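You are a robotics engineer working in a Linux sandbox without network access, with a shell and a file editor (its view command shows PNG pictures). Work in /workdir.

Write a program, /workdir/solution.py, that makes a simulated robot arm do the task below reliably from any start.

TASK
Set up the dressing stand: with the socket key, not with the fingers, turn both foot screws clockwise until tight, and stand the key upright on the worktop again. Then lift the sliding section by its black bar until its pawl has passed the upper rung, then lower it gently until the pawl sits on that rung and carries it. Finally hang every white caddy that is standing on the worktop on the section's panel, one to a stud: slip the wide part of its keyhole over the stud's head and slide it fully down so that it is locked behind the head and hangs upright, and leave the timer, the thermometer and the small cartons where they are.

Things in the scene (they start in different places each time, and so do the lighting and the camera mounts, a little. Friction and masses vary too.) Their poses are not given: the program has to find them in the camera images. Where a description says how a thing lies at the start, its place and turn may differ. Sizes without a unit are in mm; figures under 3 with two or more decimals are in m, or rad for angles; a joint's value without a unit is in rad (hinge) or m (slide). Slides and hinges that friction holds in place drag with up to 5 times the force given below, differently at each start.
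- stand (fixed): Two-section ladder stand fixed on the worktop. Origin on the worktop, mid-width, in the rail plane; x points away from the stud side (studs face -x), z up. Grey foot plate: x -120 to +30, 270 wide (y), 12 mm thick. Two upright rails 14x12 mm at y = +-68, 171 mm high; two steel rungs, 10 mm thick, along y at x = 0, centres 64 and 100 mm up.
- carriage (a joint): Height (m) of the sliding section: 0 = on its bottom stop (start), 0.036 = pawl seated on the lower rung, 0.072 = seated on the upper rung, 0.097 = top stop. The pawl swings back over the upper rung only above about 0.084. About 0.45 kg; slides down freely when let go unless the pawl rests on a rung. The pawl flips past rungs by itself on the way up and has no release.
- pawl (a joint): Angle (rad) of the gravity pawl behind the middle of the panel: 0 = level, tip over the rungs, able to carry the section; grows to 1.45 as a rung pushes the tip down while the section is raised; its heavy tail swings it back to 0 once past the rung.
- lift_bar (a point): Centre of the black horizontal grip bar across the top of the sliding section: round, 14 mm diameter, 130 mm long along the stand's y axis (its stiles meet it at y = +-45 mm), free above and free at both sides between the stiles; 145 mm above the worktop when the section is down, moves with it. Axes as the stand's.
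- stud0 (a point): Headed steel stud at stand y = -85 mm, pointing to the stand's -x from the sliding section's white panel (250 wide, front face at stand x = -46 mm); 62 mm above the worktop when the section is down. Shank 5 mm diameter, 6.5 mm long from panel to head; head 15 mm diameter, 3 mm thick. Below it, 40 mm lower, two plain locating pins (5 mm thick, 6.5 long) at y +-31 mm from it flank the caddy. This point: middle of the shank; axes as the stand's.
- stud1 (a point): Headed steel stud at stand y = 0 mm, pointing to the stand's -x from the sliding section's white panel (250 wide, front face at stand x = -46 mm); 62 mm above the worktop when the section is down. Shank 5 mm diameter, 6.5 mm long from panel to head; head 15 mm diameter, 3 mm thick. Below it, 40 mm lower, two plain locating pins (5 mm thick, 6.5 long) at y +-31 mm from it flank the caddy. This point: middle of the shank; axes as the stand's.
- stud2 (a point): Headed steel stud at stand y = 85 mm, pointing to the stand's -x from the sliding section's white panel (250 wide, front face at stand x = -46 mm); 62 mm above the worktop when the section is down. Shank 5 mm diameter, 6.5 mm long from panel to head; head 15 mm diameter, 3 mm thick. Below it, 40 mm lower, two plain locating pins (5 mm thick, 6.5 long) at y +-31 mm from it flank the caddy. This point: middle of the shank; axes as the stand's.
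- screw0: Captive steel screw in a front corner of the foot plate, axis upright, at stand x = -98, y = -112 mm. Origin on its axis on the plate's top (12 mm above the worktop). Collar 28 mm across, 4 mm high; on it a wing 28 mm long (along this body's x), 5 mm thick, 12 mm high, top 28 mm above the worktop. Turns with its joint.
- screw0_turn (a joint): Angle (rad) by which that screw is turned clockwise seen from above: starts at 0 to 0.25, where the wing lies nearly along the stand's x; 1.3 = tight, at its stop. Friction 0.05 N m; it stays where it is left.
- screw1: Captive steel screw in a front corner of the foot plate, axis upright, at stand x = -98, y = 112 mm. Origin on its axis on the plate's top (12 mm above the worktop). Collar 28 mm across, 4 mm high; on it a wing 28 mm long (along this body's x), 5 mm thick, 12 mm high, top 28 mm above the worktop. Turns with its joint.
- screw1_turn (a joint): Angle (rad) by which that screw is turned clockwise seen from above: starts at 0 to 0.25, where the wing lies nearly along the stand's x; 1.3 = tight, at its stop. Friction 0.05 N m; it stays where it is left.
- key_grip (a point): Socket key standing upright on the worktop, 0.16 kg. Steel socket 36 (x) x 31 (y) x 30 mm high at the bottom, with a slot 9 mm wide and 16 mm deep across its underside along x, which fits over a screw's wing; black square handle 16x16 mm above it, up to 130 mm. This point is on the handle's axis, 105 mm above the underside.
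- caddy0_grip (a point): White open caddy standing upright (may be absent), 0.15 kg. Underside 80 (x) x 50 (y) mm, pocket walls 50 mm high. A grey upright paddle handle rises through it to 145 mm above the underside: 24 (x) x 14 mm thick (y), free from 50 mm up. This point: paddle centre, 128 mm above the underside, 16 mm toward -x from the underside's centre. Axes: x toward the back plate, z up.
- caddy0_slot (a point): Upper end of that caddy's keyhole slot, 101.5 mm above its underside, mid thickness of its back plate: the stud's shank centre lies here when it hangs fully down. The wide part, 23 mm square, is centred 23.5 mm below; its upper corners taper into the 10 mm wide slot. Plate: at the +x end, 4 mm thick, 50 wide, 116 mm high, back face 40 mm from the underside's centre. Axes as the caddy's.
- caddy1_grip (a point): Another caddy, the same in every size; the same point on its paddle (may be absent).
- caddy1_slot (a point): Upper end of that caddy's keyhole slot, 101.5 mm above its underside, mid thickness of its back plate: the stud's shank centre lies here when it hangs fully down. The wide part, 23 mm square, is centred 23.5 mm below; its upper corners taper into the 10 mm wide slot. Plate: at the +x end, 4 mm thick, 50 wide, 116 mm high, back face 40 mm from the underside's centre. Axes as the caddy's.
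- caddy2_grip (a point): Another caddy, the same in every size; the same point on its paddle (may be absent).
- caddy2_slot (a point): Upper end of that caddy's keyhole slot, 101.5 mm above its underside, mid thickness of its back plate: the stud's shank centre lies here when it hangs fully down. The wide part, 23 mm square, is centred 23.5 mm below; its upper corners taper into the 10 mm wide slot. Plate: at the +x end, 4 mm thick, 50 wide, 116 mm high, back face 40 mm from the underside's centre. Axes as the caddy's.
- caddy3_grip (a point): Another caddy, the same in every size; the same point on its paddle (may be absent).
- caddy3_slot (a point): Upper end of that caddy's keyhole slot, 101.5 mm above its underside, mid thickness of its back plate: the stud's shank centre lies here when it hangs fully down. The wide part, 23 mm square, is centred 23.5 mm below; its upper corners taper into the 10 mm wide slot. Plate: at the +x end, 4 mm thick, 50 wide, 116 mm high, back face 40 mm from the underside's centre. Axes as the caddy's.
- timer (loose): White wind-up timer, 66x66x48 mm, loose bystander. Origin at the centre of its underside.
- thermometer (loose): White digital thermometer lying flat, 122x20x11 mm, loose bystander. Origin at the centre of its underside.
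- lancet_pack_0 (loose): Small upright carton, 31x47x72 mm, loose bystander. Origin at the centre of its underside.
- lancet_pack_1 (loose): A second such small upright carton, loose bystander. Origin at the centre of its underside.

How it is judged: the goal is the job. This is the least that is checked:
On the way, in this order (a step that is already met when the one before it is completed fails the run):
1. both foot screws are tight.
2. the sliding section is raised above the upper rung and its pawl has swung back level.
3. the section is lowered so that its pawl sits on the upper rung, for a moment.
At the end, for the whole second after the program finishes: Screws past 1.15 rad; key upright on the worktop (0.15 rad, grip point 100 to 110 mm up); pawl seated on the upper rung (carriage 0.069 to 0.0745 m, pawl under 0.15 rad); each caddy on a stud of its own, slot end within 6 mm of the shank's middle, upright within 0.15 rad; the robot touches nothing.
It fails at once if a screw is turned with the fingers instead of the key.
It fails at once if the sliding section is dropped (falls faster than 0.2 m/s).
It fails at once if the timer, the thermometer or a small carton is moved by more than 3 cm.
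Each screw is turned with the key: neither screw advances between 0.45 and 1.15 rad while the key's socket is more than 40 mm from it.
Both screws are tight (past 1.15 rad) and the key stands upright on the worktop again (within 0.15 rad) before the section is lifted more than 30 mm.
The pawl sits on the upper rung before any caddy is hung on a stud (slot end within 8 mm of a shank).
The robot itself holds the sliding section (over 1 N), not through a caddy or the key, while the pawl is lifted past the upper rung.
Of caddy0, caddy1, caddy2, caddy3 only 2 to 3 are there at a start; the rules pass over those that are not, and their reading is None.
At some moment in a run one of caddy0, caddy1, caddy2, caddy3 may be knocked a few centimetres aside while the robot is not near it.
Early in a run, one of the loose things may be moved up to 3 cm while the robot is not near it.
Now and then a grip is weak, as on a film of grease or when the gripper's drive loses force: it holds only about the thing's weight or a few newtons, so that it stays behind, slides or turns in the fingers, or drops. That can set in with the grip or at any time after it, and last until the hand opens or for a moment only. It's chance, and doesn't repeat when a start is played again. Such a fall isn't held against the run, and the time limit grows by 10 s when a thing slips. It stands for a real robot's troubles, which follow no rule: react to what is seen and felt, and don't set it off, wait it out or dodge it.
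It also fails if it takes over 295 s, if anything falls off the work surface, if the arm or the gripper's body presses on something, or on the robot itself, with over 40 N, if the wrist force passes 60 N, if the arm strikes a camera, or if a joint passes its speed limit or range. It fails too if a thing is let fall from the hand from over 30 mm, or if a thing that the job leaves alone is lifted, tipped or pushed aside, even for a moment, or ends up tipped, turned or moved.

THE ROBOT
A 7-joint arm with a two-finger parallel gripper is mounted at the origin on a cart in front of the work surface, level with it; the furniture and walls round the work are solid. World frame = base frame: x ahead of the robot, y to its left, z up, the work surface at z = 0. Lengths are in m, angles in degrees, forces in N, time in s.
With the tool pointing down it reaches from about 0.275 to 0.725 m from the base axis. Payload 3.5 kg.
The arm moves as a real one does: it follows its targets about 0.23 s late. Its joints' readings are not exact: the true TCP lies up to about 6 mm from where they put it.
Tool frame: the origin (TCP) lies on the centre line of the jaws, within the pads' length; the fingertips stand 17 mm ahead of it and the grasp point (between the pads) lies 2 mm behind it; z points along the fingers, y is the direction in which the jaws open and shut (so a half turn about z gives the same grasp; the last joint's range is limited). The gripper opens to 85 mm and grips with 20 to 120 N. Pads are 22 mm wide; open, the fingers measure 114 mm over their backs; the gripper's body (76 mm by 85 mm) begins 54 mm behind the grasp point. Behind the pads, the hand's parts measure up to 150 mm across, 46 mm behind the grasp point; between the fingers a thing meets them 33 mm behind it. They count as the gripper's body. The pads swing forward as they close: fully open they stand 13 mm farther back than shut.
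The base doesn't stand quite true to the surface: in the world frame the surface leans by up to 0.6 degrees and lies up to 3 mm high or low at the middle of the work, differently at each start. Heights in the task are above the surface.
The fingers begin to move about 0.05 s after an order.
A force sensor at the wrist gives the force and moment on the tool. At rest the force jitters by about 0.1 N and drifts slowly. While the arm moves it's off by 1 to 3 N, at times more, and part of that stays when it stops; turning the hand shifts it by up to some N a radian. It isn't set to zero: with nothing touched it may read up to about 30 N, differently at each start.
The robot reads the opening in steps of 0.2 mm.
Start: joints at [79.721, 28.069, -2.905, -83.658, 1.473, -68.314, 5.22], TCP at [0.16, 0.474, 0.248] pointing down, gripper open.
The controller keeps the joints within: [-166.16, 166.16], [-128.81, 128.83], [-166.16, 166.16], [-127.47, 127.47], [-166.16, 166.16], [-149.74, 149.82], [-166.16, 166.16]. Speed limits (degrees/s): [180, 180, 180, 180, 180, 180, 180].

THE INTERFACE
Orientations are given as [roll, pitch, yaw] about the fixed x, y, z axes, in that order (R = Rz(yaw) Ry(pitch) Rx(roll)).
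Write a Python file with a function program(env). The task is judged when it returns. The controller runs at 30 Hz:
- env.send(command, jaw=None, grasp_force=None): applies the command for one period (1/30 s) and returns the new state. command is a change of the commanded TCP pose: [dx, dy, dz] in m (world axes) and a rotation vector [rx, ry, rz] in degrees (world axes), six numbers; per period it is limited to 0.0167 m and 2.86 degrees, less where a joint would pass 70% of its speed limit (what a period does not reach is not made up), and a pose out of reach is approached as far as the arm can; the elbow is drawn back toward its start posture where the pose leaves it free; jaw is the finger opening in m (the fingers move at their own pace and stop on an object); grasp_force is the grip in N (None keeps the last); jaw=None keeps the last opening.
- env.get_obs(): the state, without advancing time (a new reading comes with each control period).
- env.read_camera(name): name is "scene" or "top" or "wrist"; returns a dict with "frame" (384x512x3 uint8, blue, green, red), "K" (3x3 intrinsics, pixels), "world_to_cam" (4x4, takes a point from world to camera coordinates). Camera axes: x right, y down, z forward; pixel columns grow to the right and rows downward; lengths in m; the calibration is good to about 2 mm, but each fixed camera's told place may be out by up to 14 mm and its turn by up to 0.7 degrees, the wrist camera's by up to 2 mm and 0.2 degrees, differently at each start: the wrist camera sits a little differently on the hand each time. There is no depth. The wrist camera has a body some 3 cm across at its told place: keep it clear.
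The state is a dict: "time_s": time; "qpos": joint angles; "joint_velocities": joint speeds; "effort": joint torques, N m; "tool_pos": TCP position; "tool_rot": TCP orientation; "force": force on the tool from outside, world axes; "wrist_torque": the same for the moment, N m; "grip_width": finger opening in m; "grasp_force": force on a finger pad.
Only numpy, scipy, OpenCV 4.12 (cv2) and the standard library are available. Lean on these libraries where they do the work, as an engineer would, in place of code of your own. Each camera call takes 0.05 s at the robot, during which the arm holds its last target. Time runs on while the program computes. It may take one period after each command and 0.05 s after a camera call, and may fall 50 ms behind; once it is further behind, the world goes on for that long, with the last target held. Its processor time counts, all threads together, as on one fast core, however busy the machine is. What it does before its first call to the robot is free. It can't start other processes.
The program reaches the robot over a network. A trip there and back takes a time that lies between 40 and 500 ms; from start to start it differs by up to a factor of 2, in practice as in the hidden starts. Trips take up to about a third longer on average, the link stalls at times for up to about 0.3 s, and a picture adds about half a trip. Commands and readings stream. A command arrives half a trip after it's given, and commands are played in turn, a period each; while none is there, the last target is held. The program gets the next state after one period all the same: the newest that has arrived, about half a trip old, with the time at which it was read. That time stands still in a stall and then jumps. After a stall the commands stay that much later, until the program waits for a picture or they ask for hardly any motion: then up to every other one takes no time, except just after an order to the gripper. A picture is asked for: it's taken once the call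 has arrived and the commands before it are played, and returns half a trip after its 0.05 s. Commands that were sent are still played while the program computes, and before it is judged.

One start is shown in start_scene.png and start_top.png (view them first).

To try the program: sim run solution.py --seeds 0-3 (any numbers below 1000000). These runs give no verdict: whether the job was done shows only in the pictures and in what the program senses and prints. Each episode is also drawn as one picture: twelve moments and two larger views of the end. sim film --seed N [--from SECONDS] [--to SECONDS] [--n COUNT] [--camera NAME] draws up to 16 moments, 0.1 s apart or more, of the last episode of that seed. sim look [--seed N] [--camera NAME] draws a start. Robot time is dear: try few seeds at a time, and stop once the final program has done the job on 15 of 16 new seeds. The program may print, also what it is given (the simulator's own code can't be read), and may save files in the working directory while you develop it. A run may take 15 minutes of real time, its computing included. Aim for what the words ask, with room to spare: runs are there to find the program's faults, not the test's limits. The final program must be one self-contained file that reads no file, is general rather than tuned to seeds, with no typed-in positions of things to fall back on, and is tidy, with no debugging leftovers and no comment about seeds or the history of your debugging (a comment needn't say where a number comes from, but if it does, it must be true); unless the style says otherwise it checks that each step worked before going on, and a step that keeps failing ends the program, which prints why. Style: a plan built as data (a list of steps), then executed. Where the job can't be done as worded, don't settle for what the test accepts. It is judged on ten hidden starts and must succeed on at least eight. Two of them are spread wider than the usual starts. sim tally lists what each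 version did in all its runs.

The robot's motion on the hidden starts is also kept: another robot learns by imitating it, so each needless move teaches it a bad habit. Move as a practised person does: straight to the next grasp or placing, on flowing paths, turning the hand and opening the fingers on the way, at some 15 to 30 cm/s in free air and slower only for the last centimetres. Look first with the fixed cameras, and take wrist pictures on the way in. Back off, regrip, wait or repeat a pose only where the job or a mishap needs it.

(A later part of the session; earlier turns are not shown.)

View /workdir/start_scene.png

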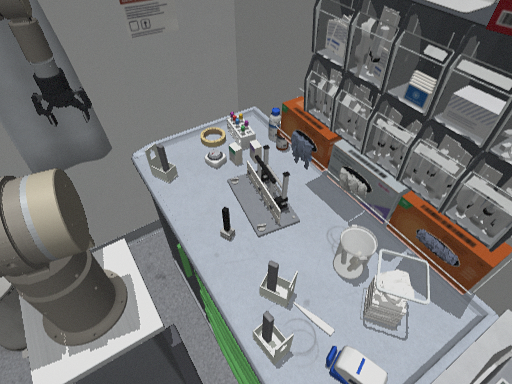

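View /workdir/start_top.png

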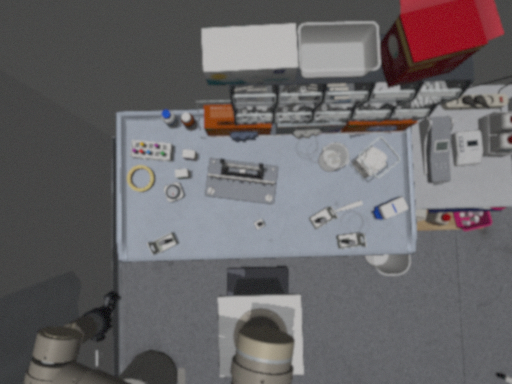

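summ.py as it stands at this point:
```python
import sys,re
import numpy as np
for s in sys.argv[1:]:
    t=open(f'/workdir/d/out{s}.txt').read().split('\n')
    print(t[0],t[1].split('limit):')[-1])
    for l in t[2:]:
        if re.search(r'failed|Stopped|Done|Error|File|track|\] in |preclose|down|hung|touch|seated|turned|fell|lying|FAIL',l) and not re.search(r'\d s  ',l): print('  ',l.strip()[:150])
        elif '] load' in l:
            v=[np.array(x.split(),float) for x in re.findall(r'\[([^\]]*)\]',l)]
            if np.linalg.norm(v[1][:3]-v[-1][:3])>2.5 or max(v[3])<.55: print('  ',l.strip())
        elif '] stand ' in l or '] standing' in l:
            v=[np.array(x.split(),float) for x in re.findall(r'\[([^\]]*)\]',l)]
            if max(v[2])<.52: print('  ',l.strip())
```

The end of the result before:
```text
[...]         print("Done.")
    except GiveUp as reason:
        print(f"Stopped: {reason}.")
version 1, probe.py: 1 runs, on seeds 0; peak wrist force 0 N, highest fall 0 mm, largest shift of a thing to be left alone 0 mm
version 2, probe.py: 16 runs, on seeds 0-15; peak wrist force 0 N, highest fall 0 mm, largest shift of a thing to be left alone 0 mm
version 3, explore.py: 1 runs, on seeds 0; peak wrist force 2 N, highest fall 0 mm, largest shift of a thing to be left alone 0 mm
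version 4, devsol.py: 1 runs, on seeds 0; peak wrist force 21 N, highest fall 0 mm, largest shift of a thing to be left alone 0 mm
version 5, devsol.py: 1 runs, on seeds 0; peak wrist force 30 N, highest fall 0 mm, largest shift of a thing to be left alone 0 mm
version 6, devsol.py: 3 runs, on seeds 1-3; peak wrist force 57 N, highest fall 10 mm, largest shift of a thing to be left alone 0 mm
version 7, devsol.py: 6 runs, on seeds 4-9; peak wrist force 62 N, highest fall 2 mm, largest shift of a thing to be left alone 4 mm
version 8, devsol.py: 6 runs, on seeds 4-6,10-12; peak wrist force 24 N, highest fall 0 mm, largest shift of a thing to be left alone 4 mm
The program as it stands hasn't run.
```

```bash
cd /workdir && cat dev.py; cat d/out11.txt | cut -c1-200; python3 - <<'P'
import pickle, numpy as np, cv2
rows=[]
for s in (4,5,6):
    L=pickle.load(open(f'd/log{s}.pkl','rb'))
    tops=[(p[1]['frame'],p[3]['time_s']) for p in L['pics'] if p[0]=='top']
    print(s,[t for _,t in tops])
    a,b=tops[0][0],tops[-1][0]
    rows.append(np.hstack([a,b,cv2.convertScaleAbs(cv2.absdiff(a,b),alpha=4)]))
cv2.imwrite('m.png',np.vstack(rows))
P
```

View /workdir/m.png

```text
import pickle,time
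from scipy.spatial.transform import Rotation as Rot
exec(open('/workdir/p0_head.py').read()+open('/workdir/p1_vision.py').read()+open('/workdir/p2_survey.py').read())
np.set_printoptions(precision=2,suppress=True,linewidth=170)
def toolT(o):
    T=np.eye(4);T[:3,:3]=Rot.from_euler('xyz',o['tool_rot'],degrees=True).as_matrix();T[:3,3]=o['tool_pos'];return T
def draw(view,frame,items,z=2,gamma=.7):
    im=cv2.resize((255*(frame/255.)**gamma).astype('uint8'),None,fx=z,fy=z,interpolation=cv2.INTER_CUBIC)
    for shape,T in items:
        p,uv,n,d,w=view.edges(shape,T); ok=view.usable(uv)
        for (u,v),dd in zip(uv[ok],d[ok]):
            cv2.circle(im,(int(((u+.5)*z-.5)*16),int(((v+.5)*z-.5)*16)),14,(0,255,0) if dd else (0,0,255),-1,cv2.LINE_AA,4)
    return im
def tile(ims,n,name='/workdir/m.png'):
    ims=list(ims)
    while len(ims)%n: ims.append(ims[0]*0)
    cv2.imwrite(name,np.vstack([np.hstack(ims[i:i+n]) for i in range(0,len(ims),n)]))
def show(T): return np.r_[T[:3,3]*1000,Rot.from_matrix(T[:3,:3]).as_euler('xyz',degrees=True)]
DBG2=[]
seed 11: ran (34.08 s, 0.97 s of it while the program computed)
  peaks (forces smoothed over 0.04 s; joint_speed as a share of its limit): {'wrist_N': 22.51, 'joint_speed': 0.47}
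  printed:
        [0.0] mount [-0.209 -1.008 -0.505] 0.929
        [0.0] survey [575.  52.   0.   0.   0. -10.] [ 397. -131.    0.    0.    0.   15.] [ 499.4 -168.     0.     0.     0.    92. ] [351.1 322.5   0.    0.    0.  -46. ] [ 441.5 -337.9    0.     0.
       1.0 s  take the key
        [3.7] stand [598.2  51.4   2.   -0.1   0.1 -10.9] [0.698 0.769 0.767 0.801] [1.998 2.395 2.155 1.96 ]
        [3.7] standing [ 416.7 -133.7    2.4   -0.    -0.2    7.4] [0.57  0.363] guess [ 420.2 -131.6    2.     0.     0.    15. ]
        [4.8] preclose [ 415.5 -132.5   -1.2   -0.3   -0.3    6.8] 0.854 [-1.218  1.104 -3.601] 0.006
        [5.4] closed 0.016 31.325
        [5.8] load [  -1.2   -0.6 -108.6   -0.2   -1.2    0.1] [0.599 0.626 0.653 0.616] [0.744 0.777 0.783 0.767] was [   0.    0. -103.    0.    0.    0.]
       6.1 s  tighten the right screw
        [5.8] carry 0.0 0.743
        [7.1] load [  -1.1   -0.5 -108.    -0.2   -1.     0.2] [0.643 0.634] [0.821 0.807] was [  -1.2   -0.6 -108.6   -0.2   -1.2    0.1]
        [7.1] stand [597.5  53.    0.4  -0.1  -0.2 -11.4] [0.798 0.818 0.801 0.799] [0.536 0.426 0.546 0.655]
        [7.1] wing right 0.08 0.305 0.131 [ 0.   0.3 -0.  -0.  -0.  -3.2] 0.756
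        [11.0] turned 1.0 1.493 [-0.011 -0.004 -0.011 -0.014 -0.016  0.092] 0.015
        [11.8] load [  -0.5    0.  -105.9   -0.1   -0.5    0.2] [0.689 0.674] [0.872 0.872] was [  -1.1   -0.5 -108.    -0.2   -1.     0.2]
      11.9 s  tighten the left screw
        [11.8] carry 1.0 1.26
        [13.7] load [  -0.9   -0.5 -106.6   -0.3   -0.6    0.2] [0.621 0.612] [0.816 0.82 ] was [  -0.5    0.  -105.9   -0.1   -0.5    0.2]
        [13.7] stand [596.6  55.    0.3  -0.1  -0.4 -11.4] [0.823 0.823] [0.349 0.349]
        [13.7] wing left 0.12 0.518 0.194 [ 0.2  0.5 -0.1 -0.   0.  -6.7] 0.863
        [17.4] turned 1.0 1.475 [-0.161 -0.163 -0.162 -0.179 -0.188 -0.09 ] 0.015
        [18.1] load [  -0.8   -0.5 -106.9   -0.4   -0.7    0.3] [0.718 0.703] [0.894 0.894] was [  -0.9   -0.5 -106.6   -0.3   -0.6    0.2]
      18.3 s  stand the key on the worktop
        [18.1] spot [386.9 127.9  -1.1   0.3  -0.2 -90.9] [-0.22  0.03  0.  ]
        [18.1] carry 0.0 0.91
        [20.5] touch 1.0 [386.8 127.7  -1.9   0.4  -0.1 -90.9] [386.9 127.9  -1.1   0.3  -0.2 -90.9]
      20.7 s  seat the section on the upper rung
        [22.5] stand [597.1  54.2   0.8  -0.   -0.5 -11.4] [0.776 0.776] [0.751 0.75 ]
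        [22.5] wing right 1.28 0.505 0.225 [ -0.3   0.1   0.   -0.   -0.  -74.5] 0.803
        [22.5] wing left 1.32 0.41 0.206 [  0.4   0.2  -0.   -0.   -0.  -75.6] 0.851
        [24.0] closed 0.013 36.822
        [25.3] section 0.091 0.399 0.093
        [25.3] bar top 0.0 0.09 [ 6.038 -0.222 -5.074  0.11  -1.135  0.009]
        [27.1] seated 1.0 0.072 [ 2.331  1.412  4.352  0.382 -0.384  0.004]
        [27.2] track 0.103 0.482 [ 522.6 -168.6    2.     0.     0.    92. ] [ 572.6 -163.6    2.     0.     0.    92. ] 0.0
      27.5 s  take a caddy
        [30.5] standing [ 571.6 -157.5   -2.9   -0.5    0.1   87.7] [0.753] guess [ 572.6 -163.6    2.     0.     0.    92. ]
        [31.5] preclose [ 571.2 -157.4   -1.3   -0.7    0.1   87.3] 0.895 [-0.362  0.054  1.582] 0.005
        [32.1] closed 0.014 27.31
        [32.5] load [  15.4   -0.9 -118.5   -0.1    0.2   -0. ] [0.751 0.729] [0.884 0.885] was [  16.   -0. -120.    0.    0.   -0.]
      32.7 s  hang it on the middle stud
    Stopped: there is no clear way to carry the caddy.
    LOGID 170874
4 [0.4833, 29.6417, 40.9083, 50.9333]
5 [0.45, 25.625, 36.5833, 47.2667]
6 [0.4, 27.0583, 38.2917, 54.975]
```

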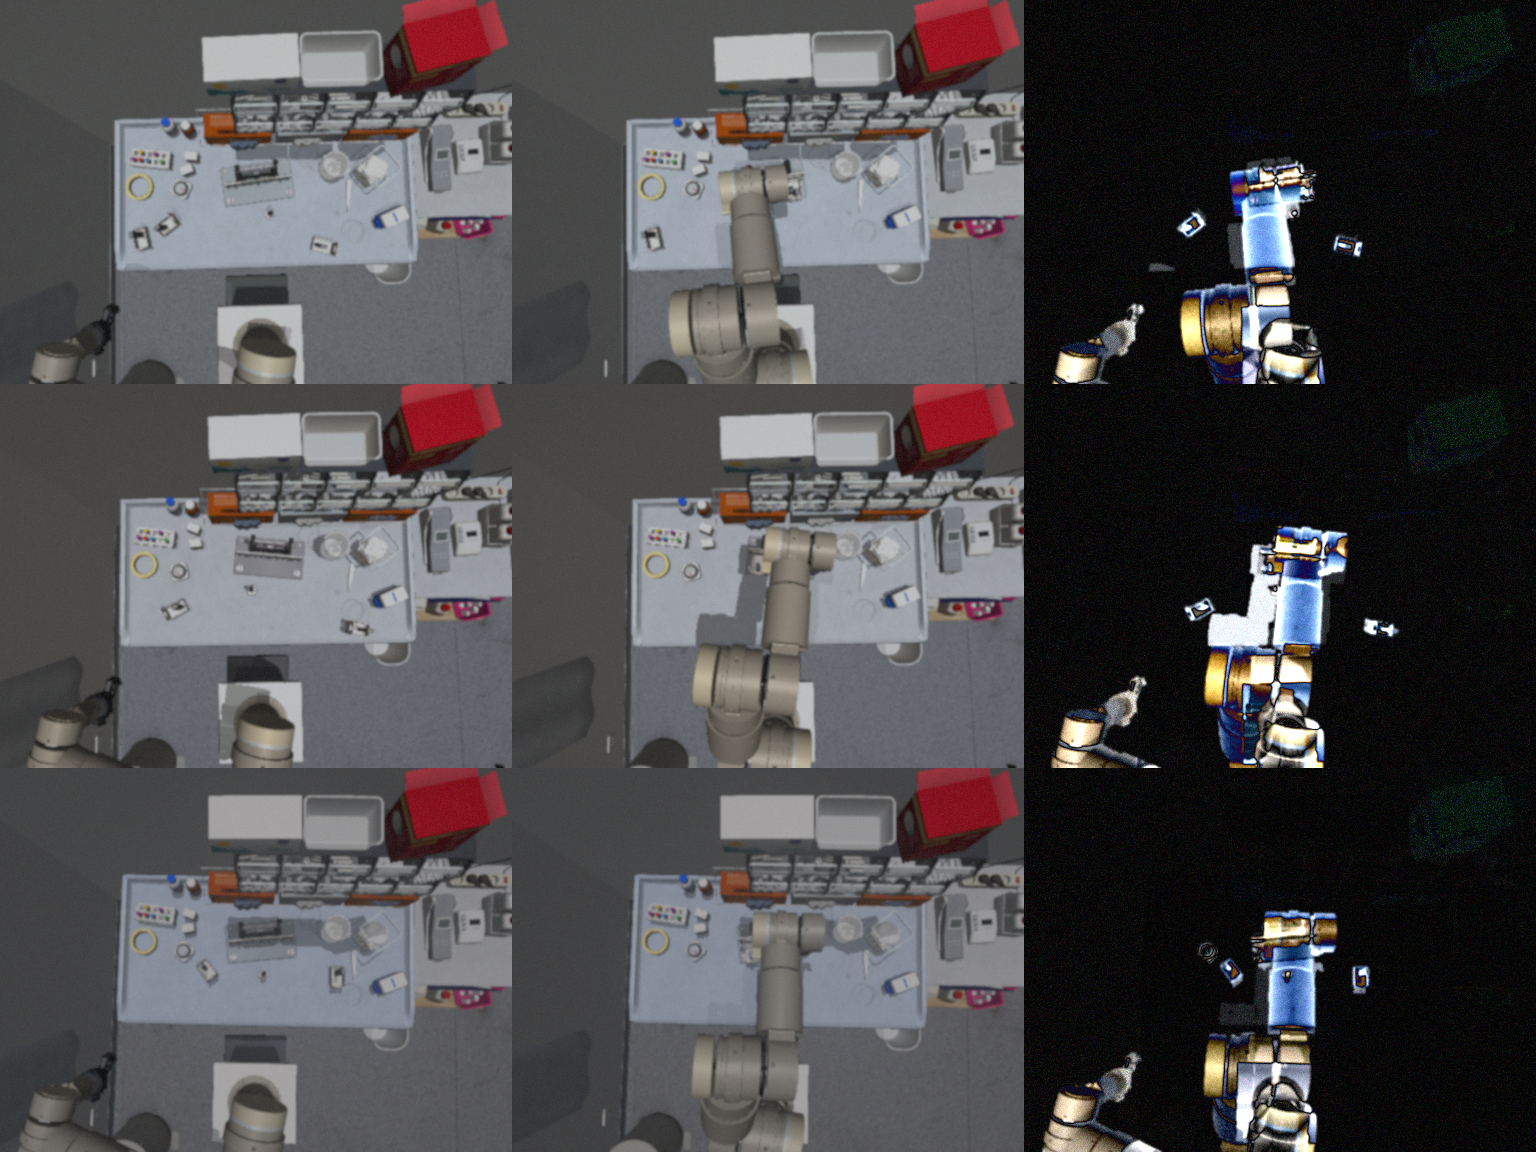

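```bash
cd /workdir && cut -c1-190 d/out6.txt | sed -n '25,200p'; python3 - <<'P'
import pickle, numpy as np, cv2
L=pickle.load(open(f'd/log6.pkl','rb'))
tops=[p[1]['frame'][130:260,150:280] for p in L['pics'] if p[0]=='top']
z=lambda a:cv2.resize(a,None,fx=3,fy=3,interpolation=cv2.INTER_CUBIC)
cv2.imwrite('m.png',np.vstack([np.hstack([z(t) for t in tops]),np.hstack([z(cv2.convertScaleAbs(cv2.absdiff(t,tops[0]),alpha=4)) for t in tops])]))
P
```

View /workdir/m.png

```text
        [13.8] wing left 0.12 0.609 0.231 [ 0.2 -0.1  0.   0.   0.  -6.3] 0.769
        [17.5] turned 1.0 1.476 [-0.898 -0.917 -0.956 -0.955 -0.917 -0.82 ] 0.015
        [18.3] load [   0.7    0.6 -108.    -0.1   -0.    90. ] [0.704 0.689 0.693 0.698] [0.791 0.791 0.783 0.825] was [   0.8    0.5 -107.8   -0.1    0.    90.1]
      18.6 s  stand the key on the worktop
        [18.3] spot [482.9 -28.8   4.7   0.    0.1 106.4] [-0.19  0.   -0.  ]
        [18.3] carry 0.0 0.898
        [20.4] touch 1.0 [483.  -28.6   5.7  -0.1   0.1 106.3] [482.9 -28.8   4.7   0.    0.1 106.4]
      20.5 s  seat the section on the upper rung
        [22.5] stand [671.6  -9.3   4.8  -0.    0.    5.9] [0.881 0.882] [4.791 4.79 ]
        [22.5] wing right -0.08 0.0 0.0 [0.  0.  0.  0.  0.  4.6] 0.0
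        [22.5] wing left 1.28 0.427 0.167 [ -0.2   0.    0.    0.   -0.  -75.3] 0.816
        [23.9] closed 0.013 38.599
        [25.2] section 0.089 0.402 0.27
        [25.2] bar top 0.0 0.089 [ 7.698  0.659 -6.177  0.06  -1.512  0.019]
        [26.8] seated 1.0 0.072 [ 3.547  0.352  3.307  0.039 -0.683  0.011]
        [26.9] track 0.065 0.458 [ 505.5  189.6    1.4    0.     0.  -140. ] [ 515.5  244.6    1.4    0.     0.  -140. ] 0.0
      27.1 s  take a caddy
        [30.4] standing [ 519.6  248.3    4.3   -0.1    0.  -141.9] [0.651] guess [ 515.5  244.6    1.4    0.     0.  -140. ]
        [31.4] preclose [ 519.3  248.1    4.5   -0.1    0.1 -142.1] 0.911 [-0.334 -0.215  0.275] 0.006
        [31.9] closed 0.014 30.803
        [32.3] load [  16.3   -0.  -120.8   -0.1    0.2   -0. ] [0.776 0.756] [0.888 0.888] was [  16.    0. -120.    0.    0.    0.]
      32.5 s  hang it on the left stud
        [32.3] carry 0.0 2.405
        [35.3] load [  16.2   -0.2 -121.8   -0.2    0.1   -0.1] [0.733 0.72 ] [0.855 0.855] was [  16.3   -0.  -120.8   -0.1    0.2   -0. ]
        [35.3] stand [672.1  -8.5   4.4  -0.   -0.    5.9] [0.882 0.882] [4.41 4.41]
        [37.8] down 1.0 [-1.253 -0.685  5.254 -0.038 -0.07   0.004] [-0.713 -0.284 -1.556]
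        [38.0] hung [-3. -1. -4.] 0.638
      38.3 s  take a caddy
        [41.3] standing [ 490.9 -312.4    3.4    0.2   -0.1 -178.3] [0.717] guess [ 493.8 -318.1    1.4    0.     0.   180. ]
        [42.2] preclose [ 490.6 -312.3    3.7    0.3   -0.1 -178.4] 0.91 [-0.298  0.112  0.334] 0.009
        [42.8] closed 0.014 27.869
        [43.1] load [  -3.2    0.1 -123.5   -0.1    8.3    0.2] [0.457 0.505 0.754 0.761] [0.515 0.559 0.88  0.879] was [  16.    0. -120.    0.    0.    0.]
        [44.5] touch 1.0 [ 493.9 -311.9    8.    -0.     1.1 -178.3] [ 491.2 -312.     4.3    0.     0.  -178.3]
              failed: the caddy slipped in the fingers
      44.8 s  take a caddy
        [45.5] standing [ 495.5 -312.2    3.7    0.1   -0.1 -178.1] [0.731] guess [ 491.2 -312.     4.3    0.     0.  -178.3]
        [46.6] preclose [ 495.3 -312.4    3.9    0.3   -0.1 -178.4] 0.893 [-0.242 -0.174  0.166] 0.006
        [47.1] closed 0.014 27.375
        [47.5] load [  16.3    0.1 -121.3   -0.1   -0.1    0. ] [0.793 0.779] [0.89 0.89] was [  16.    0. -120.    0.    0.    0.]
      47.6 s  hang it on the right stud
        [47.5] carry 0.0 2.894
        [50.9] load [  15.9    0.1 -122.1   -0.1    0.1   -0. ] [0.795 0.78 ] [0.913 0.913] was [  16.3    0.1 -121.3   -0.1   -0.1    0. ]
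        [50.9] stand [672.2  -9.8   4.6   0.1  -0.1   5.9] [0.725 0.724] [4.554 4.549]
        [53.6] down 1.0 [-0.779  0.719  5.468  0.095 -0.033  0.02 ] [-0.826 -0.342 -2.427]
        [53.7] hung [-3. -1. -4.] 0.571
      53.9 s  withdraw
      54.7 s  look for caddies left standing
        [54.7] more [0.242 0.222 0.214 0.212 0.199 0.195 0.194 0.193 0.178 0.168 0.168 0.167 0.164 0.163 0.149 0.128 0.126 0.124 0.117 0.114]
    Done.
    LOGID 65890
```

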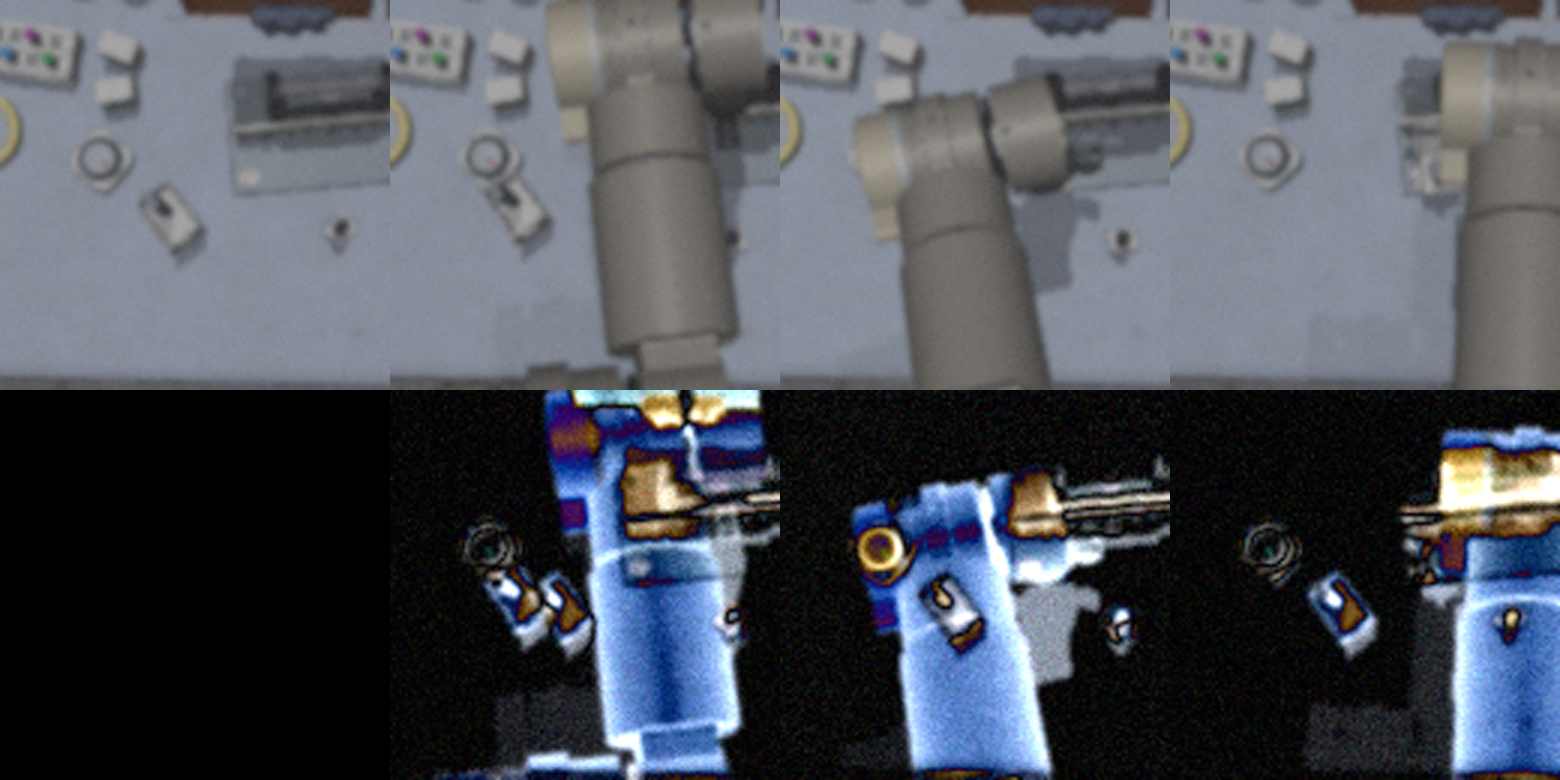

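```bash
cd /workdir && python3 - <<'P'
exec(open('dev.py').read())
L=pickle.load(open('d/log10.pkl','rb'))
n,c,i,o=L['pics'][0]
print(show(np.linalg.inv(toolT(o)@np.diag([1,-1,-1,1.]))@np.linalg.inv(c['world_to_cam'])), c['K'])
for k in (1,2): print(L['pics'][k][0], show(np.linalg.inv(L['pics'][k][1]['world_to_cam'])), L['pics'][k][1]['K'][0])
P
python3 pk.py 4 5 6 10 12; python3 summ.py 10 12; cat pk.py tr.py
```

```text
[ 71.93  17.29 127.47 163.95   0.03 -89.98] [[366.19   0.   256.11]
 [  0.   366.19 187.71]
 [  0.     0.     1.  ]]
scene [ 178.96 -538.61  792.6  -135.35   -0.73  -32.86] [318.4    0.   254.42]
top [ 441.31    9.89 1543.43 -176.55   -0.1   -91.8 ] [393.43   0.   253.24]
4 [(22.7, 27), (29.4, 10), (40.5, 13), (44.9, 12), (50.5, 13), (62.1, 14)]
5 [(19.1, 17), (22.2, 11), (25.4, 12), (36.2, 16), (45.9, 12)]
6 [(20.5, 16), (38.0, 14), (47.2, 12), (53.7, 10)]
10 [(20.6, 20), (24.3, 10), (27.6, 10), (36.7, 21), (50.5, 16)]
12 [(5.1, 11), (21.3, 26), (28.0, 12), (39.3, 22), (49.6, 16)]
seed 10: ran (53.84 s, 1.62 s of it while the program computed)  {'wrist_N': 18.14, 'joint_speed': 0.54}
   [4.6] preclose [499.   52.6   4.8  -0.1  -0.3 122.4] 0.83 [-0.373 -0.259  0.112] 0.006
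   [11.0] turned 1.0 1.481 [-1.177 -1.194 -1.227 -1.232 -1.263 -1.17 ] 0.015
   [17.4] turned 1.0 1.496 [-1.172 -1.181 -1.203 -1.221 -1.237 -1.081] 0.015
   [20.4] touch 1.0 [440.5  25.4   4.6   0.3  -0.4  75.8] [440.7  25.    4.4   0.3  -0.3  76. ]
   [27.4] seated 1.0 0.072 [ 3.334 -1.127  2.268 -0.182 -0.641  0.006]
   [27.6] track 0.051 0.527 [ 404.6 -178.7    2.4    0.     0.    48. ] [ 449.6 -183.7    2.4    0.     0.    48. ] 0.0
   [30.3] preclose [ 451.  -188.5    2.8    0.2   -0.2   47.5] 0.899 [-0.302 -0.195  0.978] 0.005
   [36.5] down 1.0 [-1.373  0.177  4.955  0.005  0.044 -0.009] [-0.809 -0.033 -1.057]
   [36.7] hung [-4. -1. -6.] 0.554
   [40.1] preclose [454.  303.5   4.8   0.6  -0.3  28.5] 0.895 [-0.257 -0.204  0.68 ] 0.005
   [41.2] load [   7.5    0.2 -121.2   -0.1    3.9    0.1] [0.558 0.547 0.742 0.708] [0.637 0.623 0.895 0.829] was [  16.   -0. -120.    0.    0.   -0.]
   [42.7] touch 1.0 [454.  302.7   6.9   0.    0.   28.4] [454.2 302.6   5.    0.    0.   28.5]
   failed: the caddy slipped in the fingers
   [44.5] preclose [454.2 302.9   4.8   0.6  -0.4  28.5] 0.872 [-0.172 -0.185  0.35 ] 0.005
   [50.3] down 1.0 [-1.607  1.179  5.533  0.071  0.035 -0.018] [-0.696  0.04  -2.355]
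   [50.5] hung [-2.  0.  0.] 0.606
   Done.
seed 12: ran (66.8 s, 1.22 s of it while the program computed)  {'wrist_N': 23.31, 'joint_speed': 0.37}
   [4.3] preclose [ 453.1  127.4    3.7    0.3    0.3 -148. ] 0.892 [-0.175 -0.209  0.44 ] 0.005
   [11.2] turned 1.0 1.487 [0.393 0.373 0.364 0.363 0.36  0.471] 0.015
   [17.8] turned 1.0 1.483 [0.443 0.436 0.433 0.413 0.396 0.451] 0.015
   [21.1] touch 1.0 [389.   58.9   1.6  -0.8   0.1  66.9] [389.1  59.1   2.   -0.8   0.1  66.9]
   [27.8] seated 1.0 0.071 [ 2.718  1.353  3.657  0.2   -0.527  0.022]
   [28.0] track 0.197 0.319 [382.4 229.1   0.1   0.    0.   88. ] [337.4 264.1   0.1   0.    0.  100. ] 0.0
   [28.0] track 0.063 0.547 [ 415.5  372.1    0.1    0.     0.  -154. ] [ 490.5  387.1    0.1    0.     0.  -154. ] 0.0
   [32.5] preclose [380.2 241.    0.6  -0.5  -0.1  90. ] 0.922 [ 0.038 -0.189  1.56 ] 0.002
   [39.1] down 1.0 [-1.302  0.521  5.553 -0.022  0.046 -0.001] [-0.774  0.176 -1.894]
   [39.4] hung [-2.  0. -8.] 0.372
   [42.7] preclose [ 472.4 -185.4    3.4    0.1   -0.8  -21.2] 0.945 [ 0.553 -0.276  2.464] 0.005
   [49.5] down 1.0 [-1.349  0.792  7.253 -0.061  0.065 -0.006] [-0.633  0.115 -2.525]
   [49.6] hung [-2.  0.  0.] 0.546
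   [54.7] preclose [ 487.7  392.2    0.7    0.4    0.4 -153.1] 0.934 [ 0.095 -0.311  0.384] 0.005
   [60.1] load [   9.8   -0.  -123.2   -0.1    2.5    0. ] [0.752 0.737] [0.886 0.893] was [  14.2    0.2 -121.1   -0.     0.5    0. ]
   [63.9] down 1.0 [-0.559 -0.174  4.736 -0.08   0.035 -0.08 ] [-0.797  0.136 -3.662]
   [64.2] hung [-3. -1. -8.] 0.645
   Done.
import sys
from dev import *
from scipy.ndimage import median_filter
for s in sys.argv[1:]:
    L=pickle.load(open(f'd/log{s}.pkl','rb'))
    t=np.array([o['time_s'] for q,o in L['trace']]);F=np.array([o['force'] for q,o in L['trace']])
    d=np.linalg.norm(F-median_filter(F,(75,1)),axis=1)
    pk=(d==maximum_filter(d,25))&(d>10)
    print(s,[(round(float(a),1),int(b)) for a,b in dict(zip(t[pk],d[pk])).items()])
import sys
from dev import *
L=pickle.load(open(f'd/log{sys.argv[1]}.pkl','rb'));a,b=map(float,sys.argv[2:4]);k=int(sys.argv[4]) if len(sys.argv)>4 else 1
f0=None
for q,o in L['trace'][::k]:
    if a<=o['time_s']<=b:
        w=np.r_[o['force'],o['wrist_torque']]
        if f0 is None: f0=w
        print(f"{o['time_s']:.2f}",(q[:3]*1000).round(1),f"{np.degrees(q[3]):.1f}",'e',((o['tool_pos']-q[:3])*1000).round(1),f"{np.degrees(wrap(np.radians(o['tool_rot'][2])-q[3])):.1f}",'F',(w-f0)[:3].round(1),(w-f0)[3:].round(2),f"w{o['grip_width']*1000:.1f} g{o['grasp_force']:.0f}")
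```

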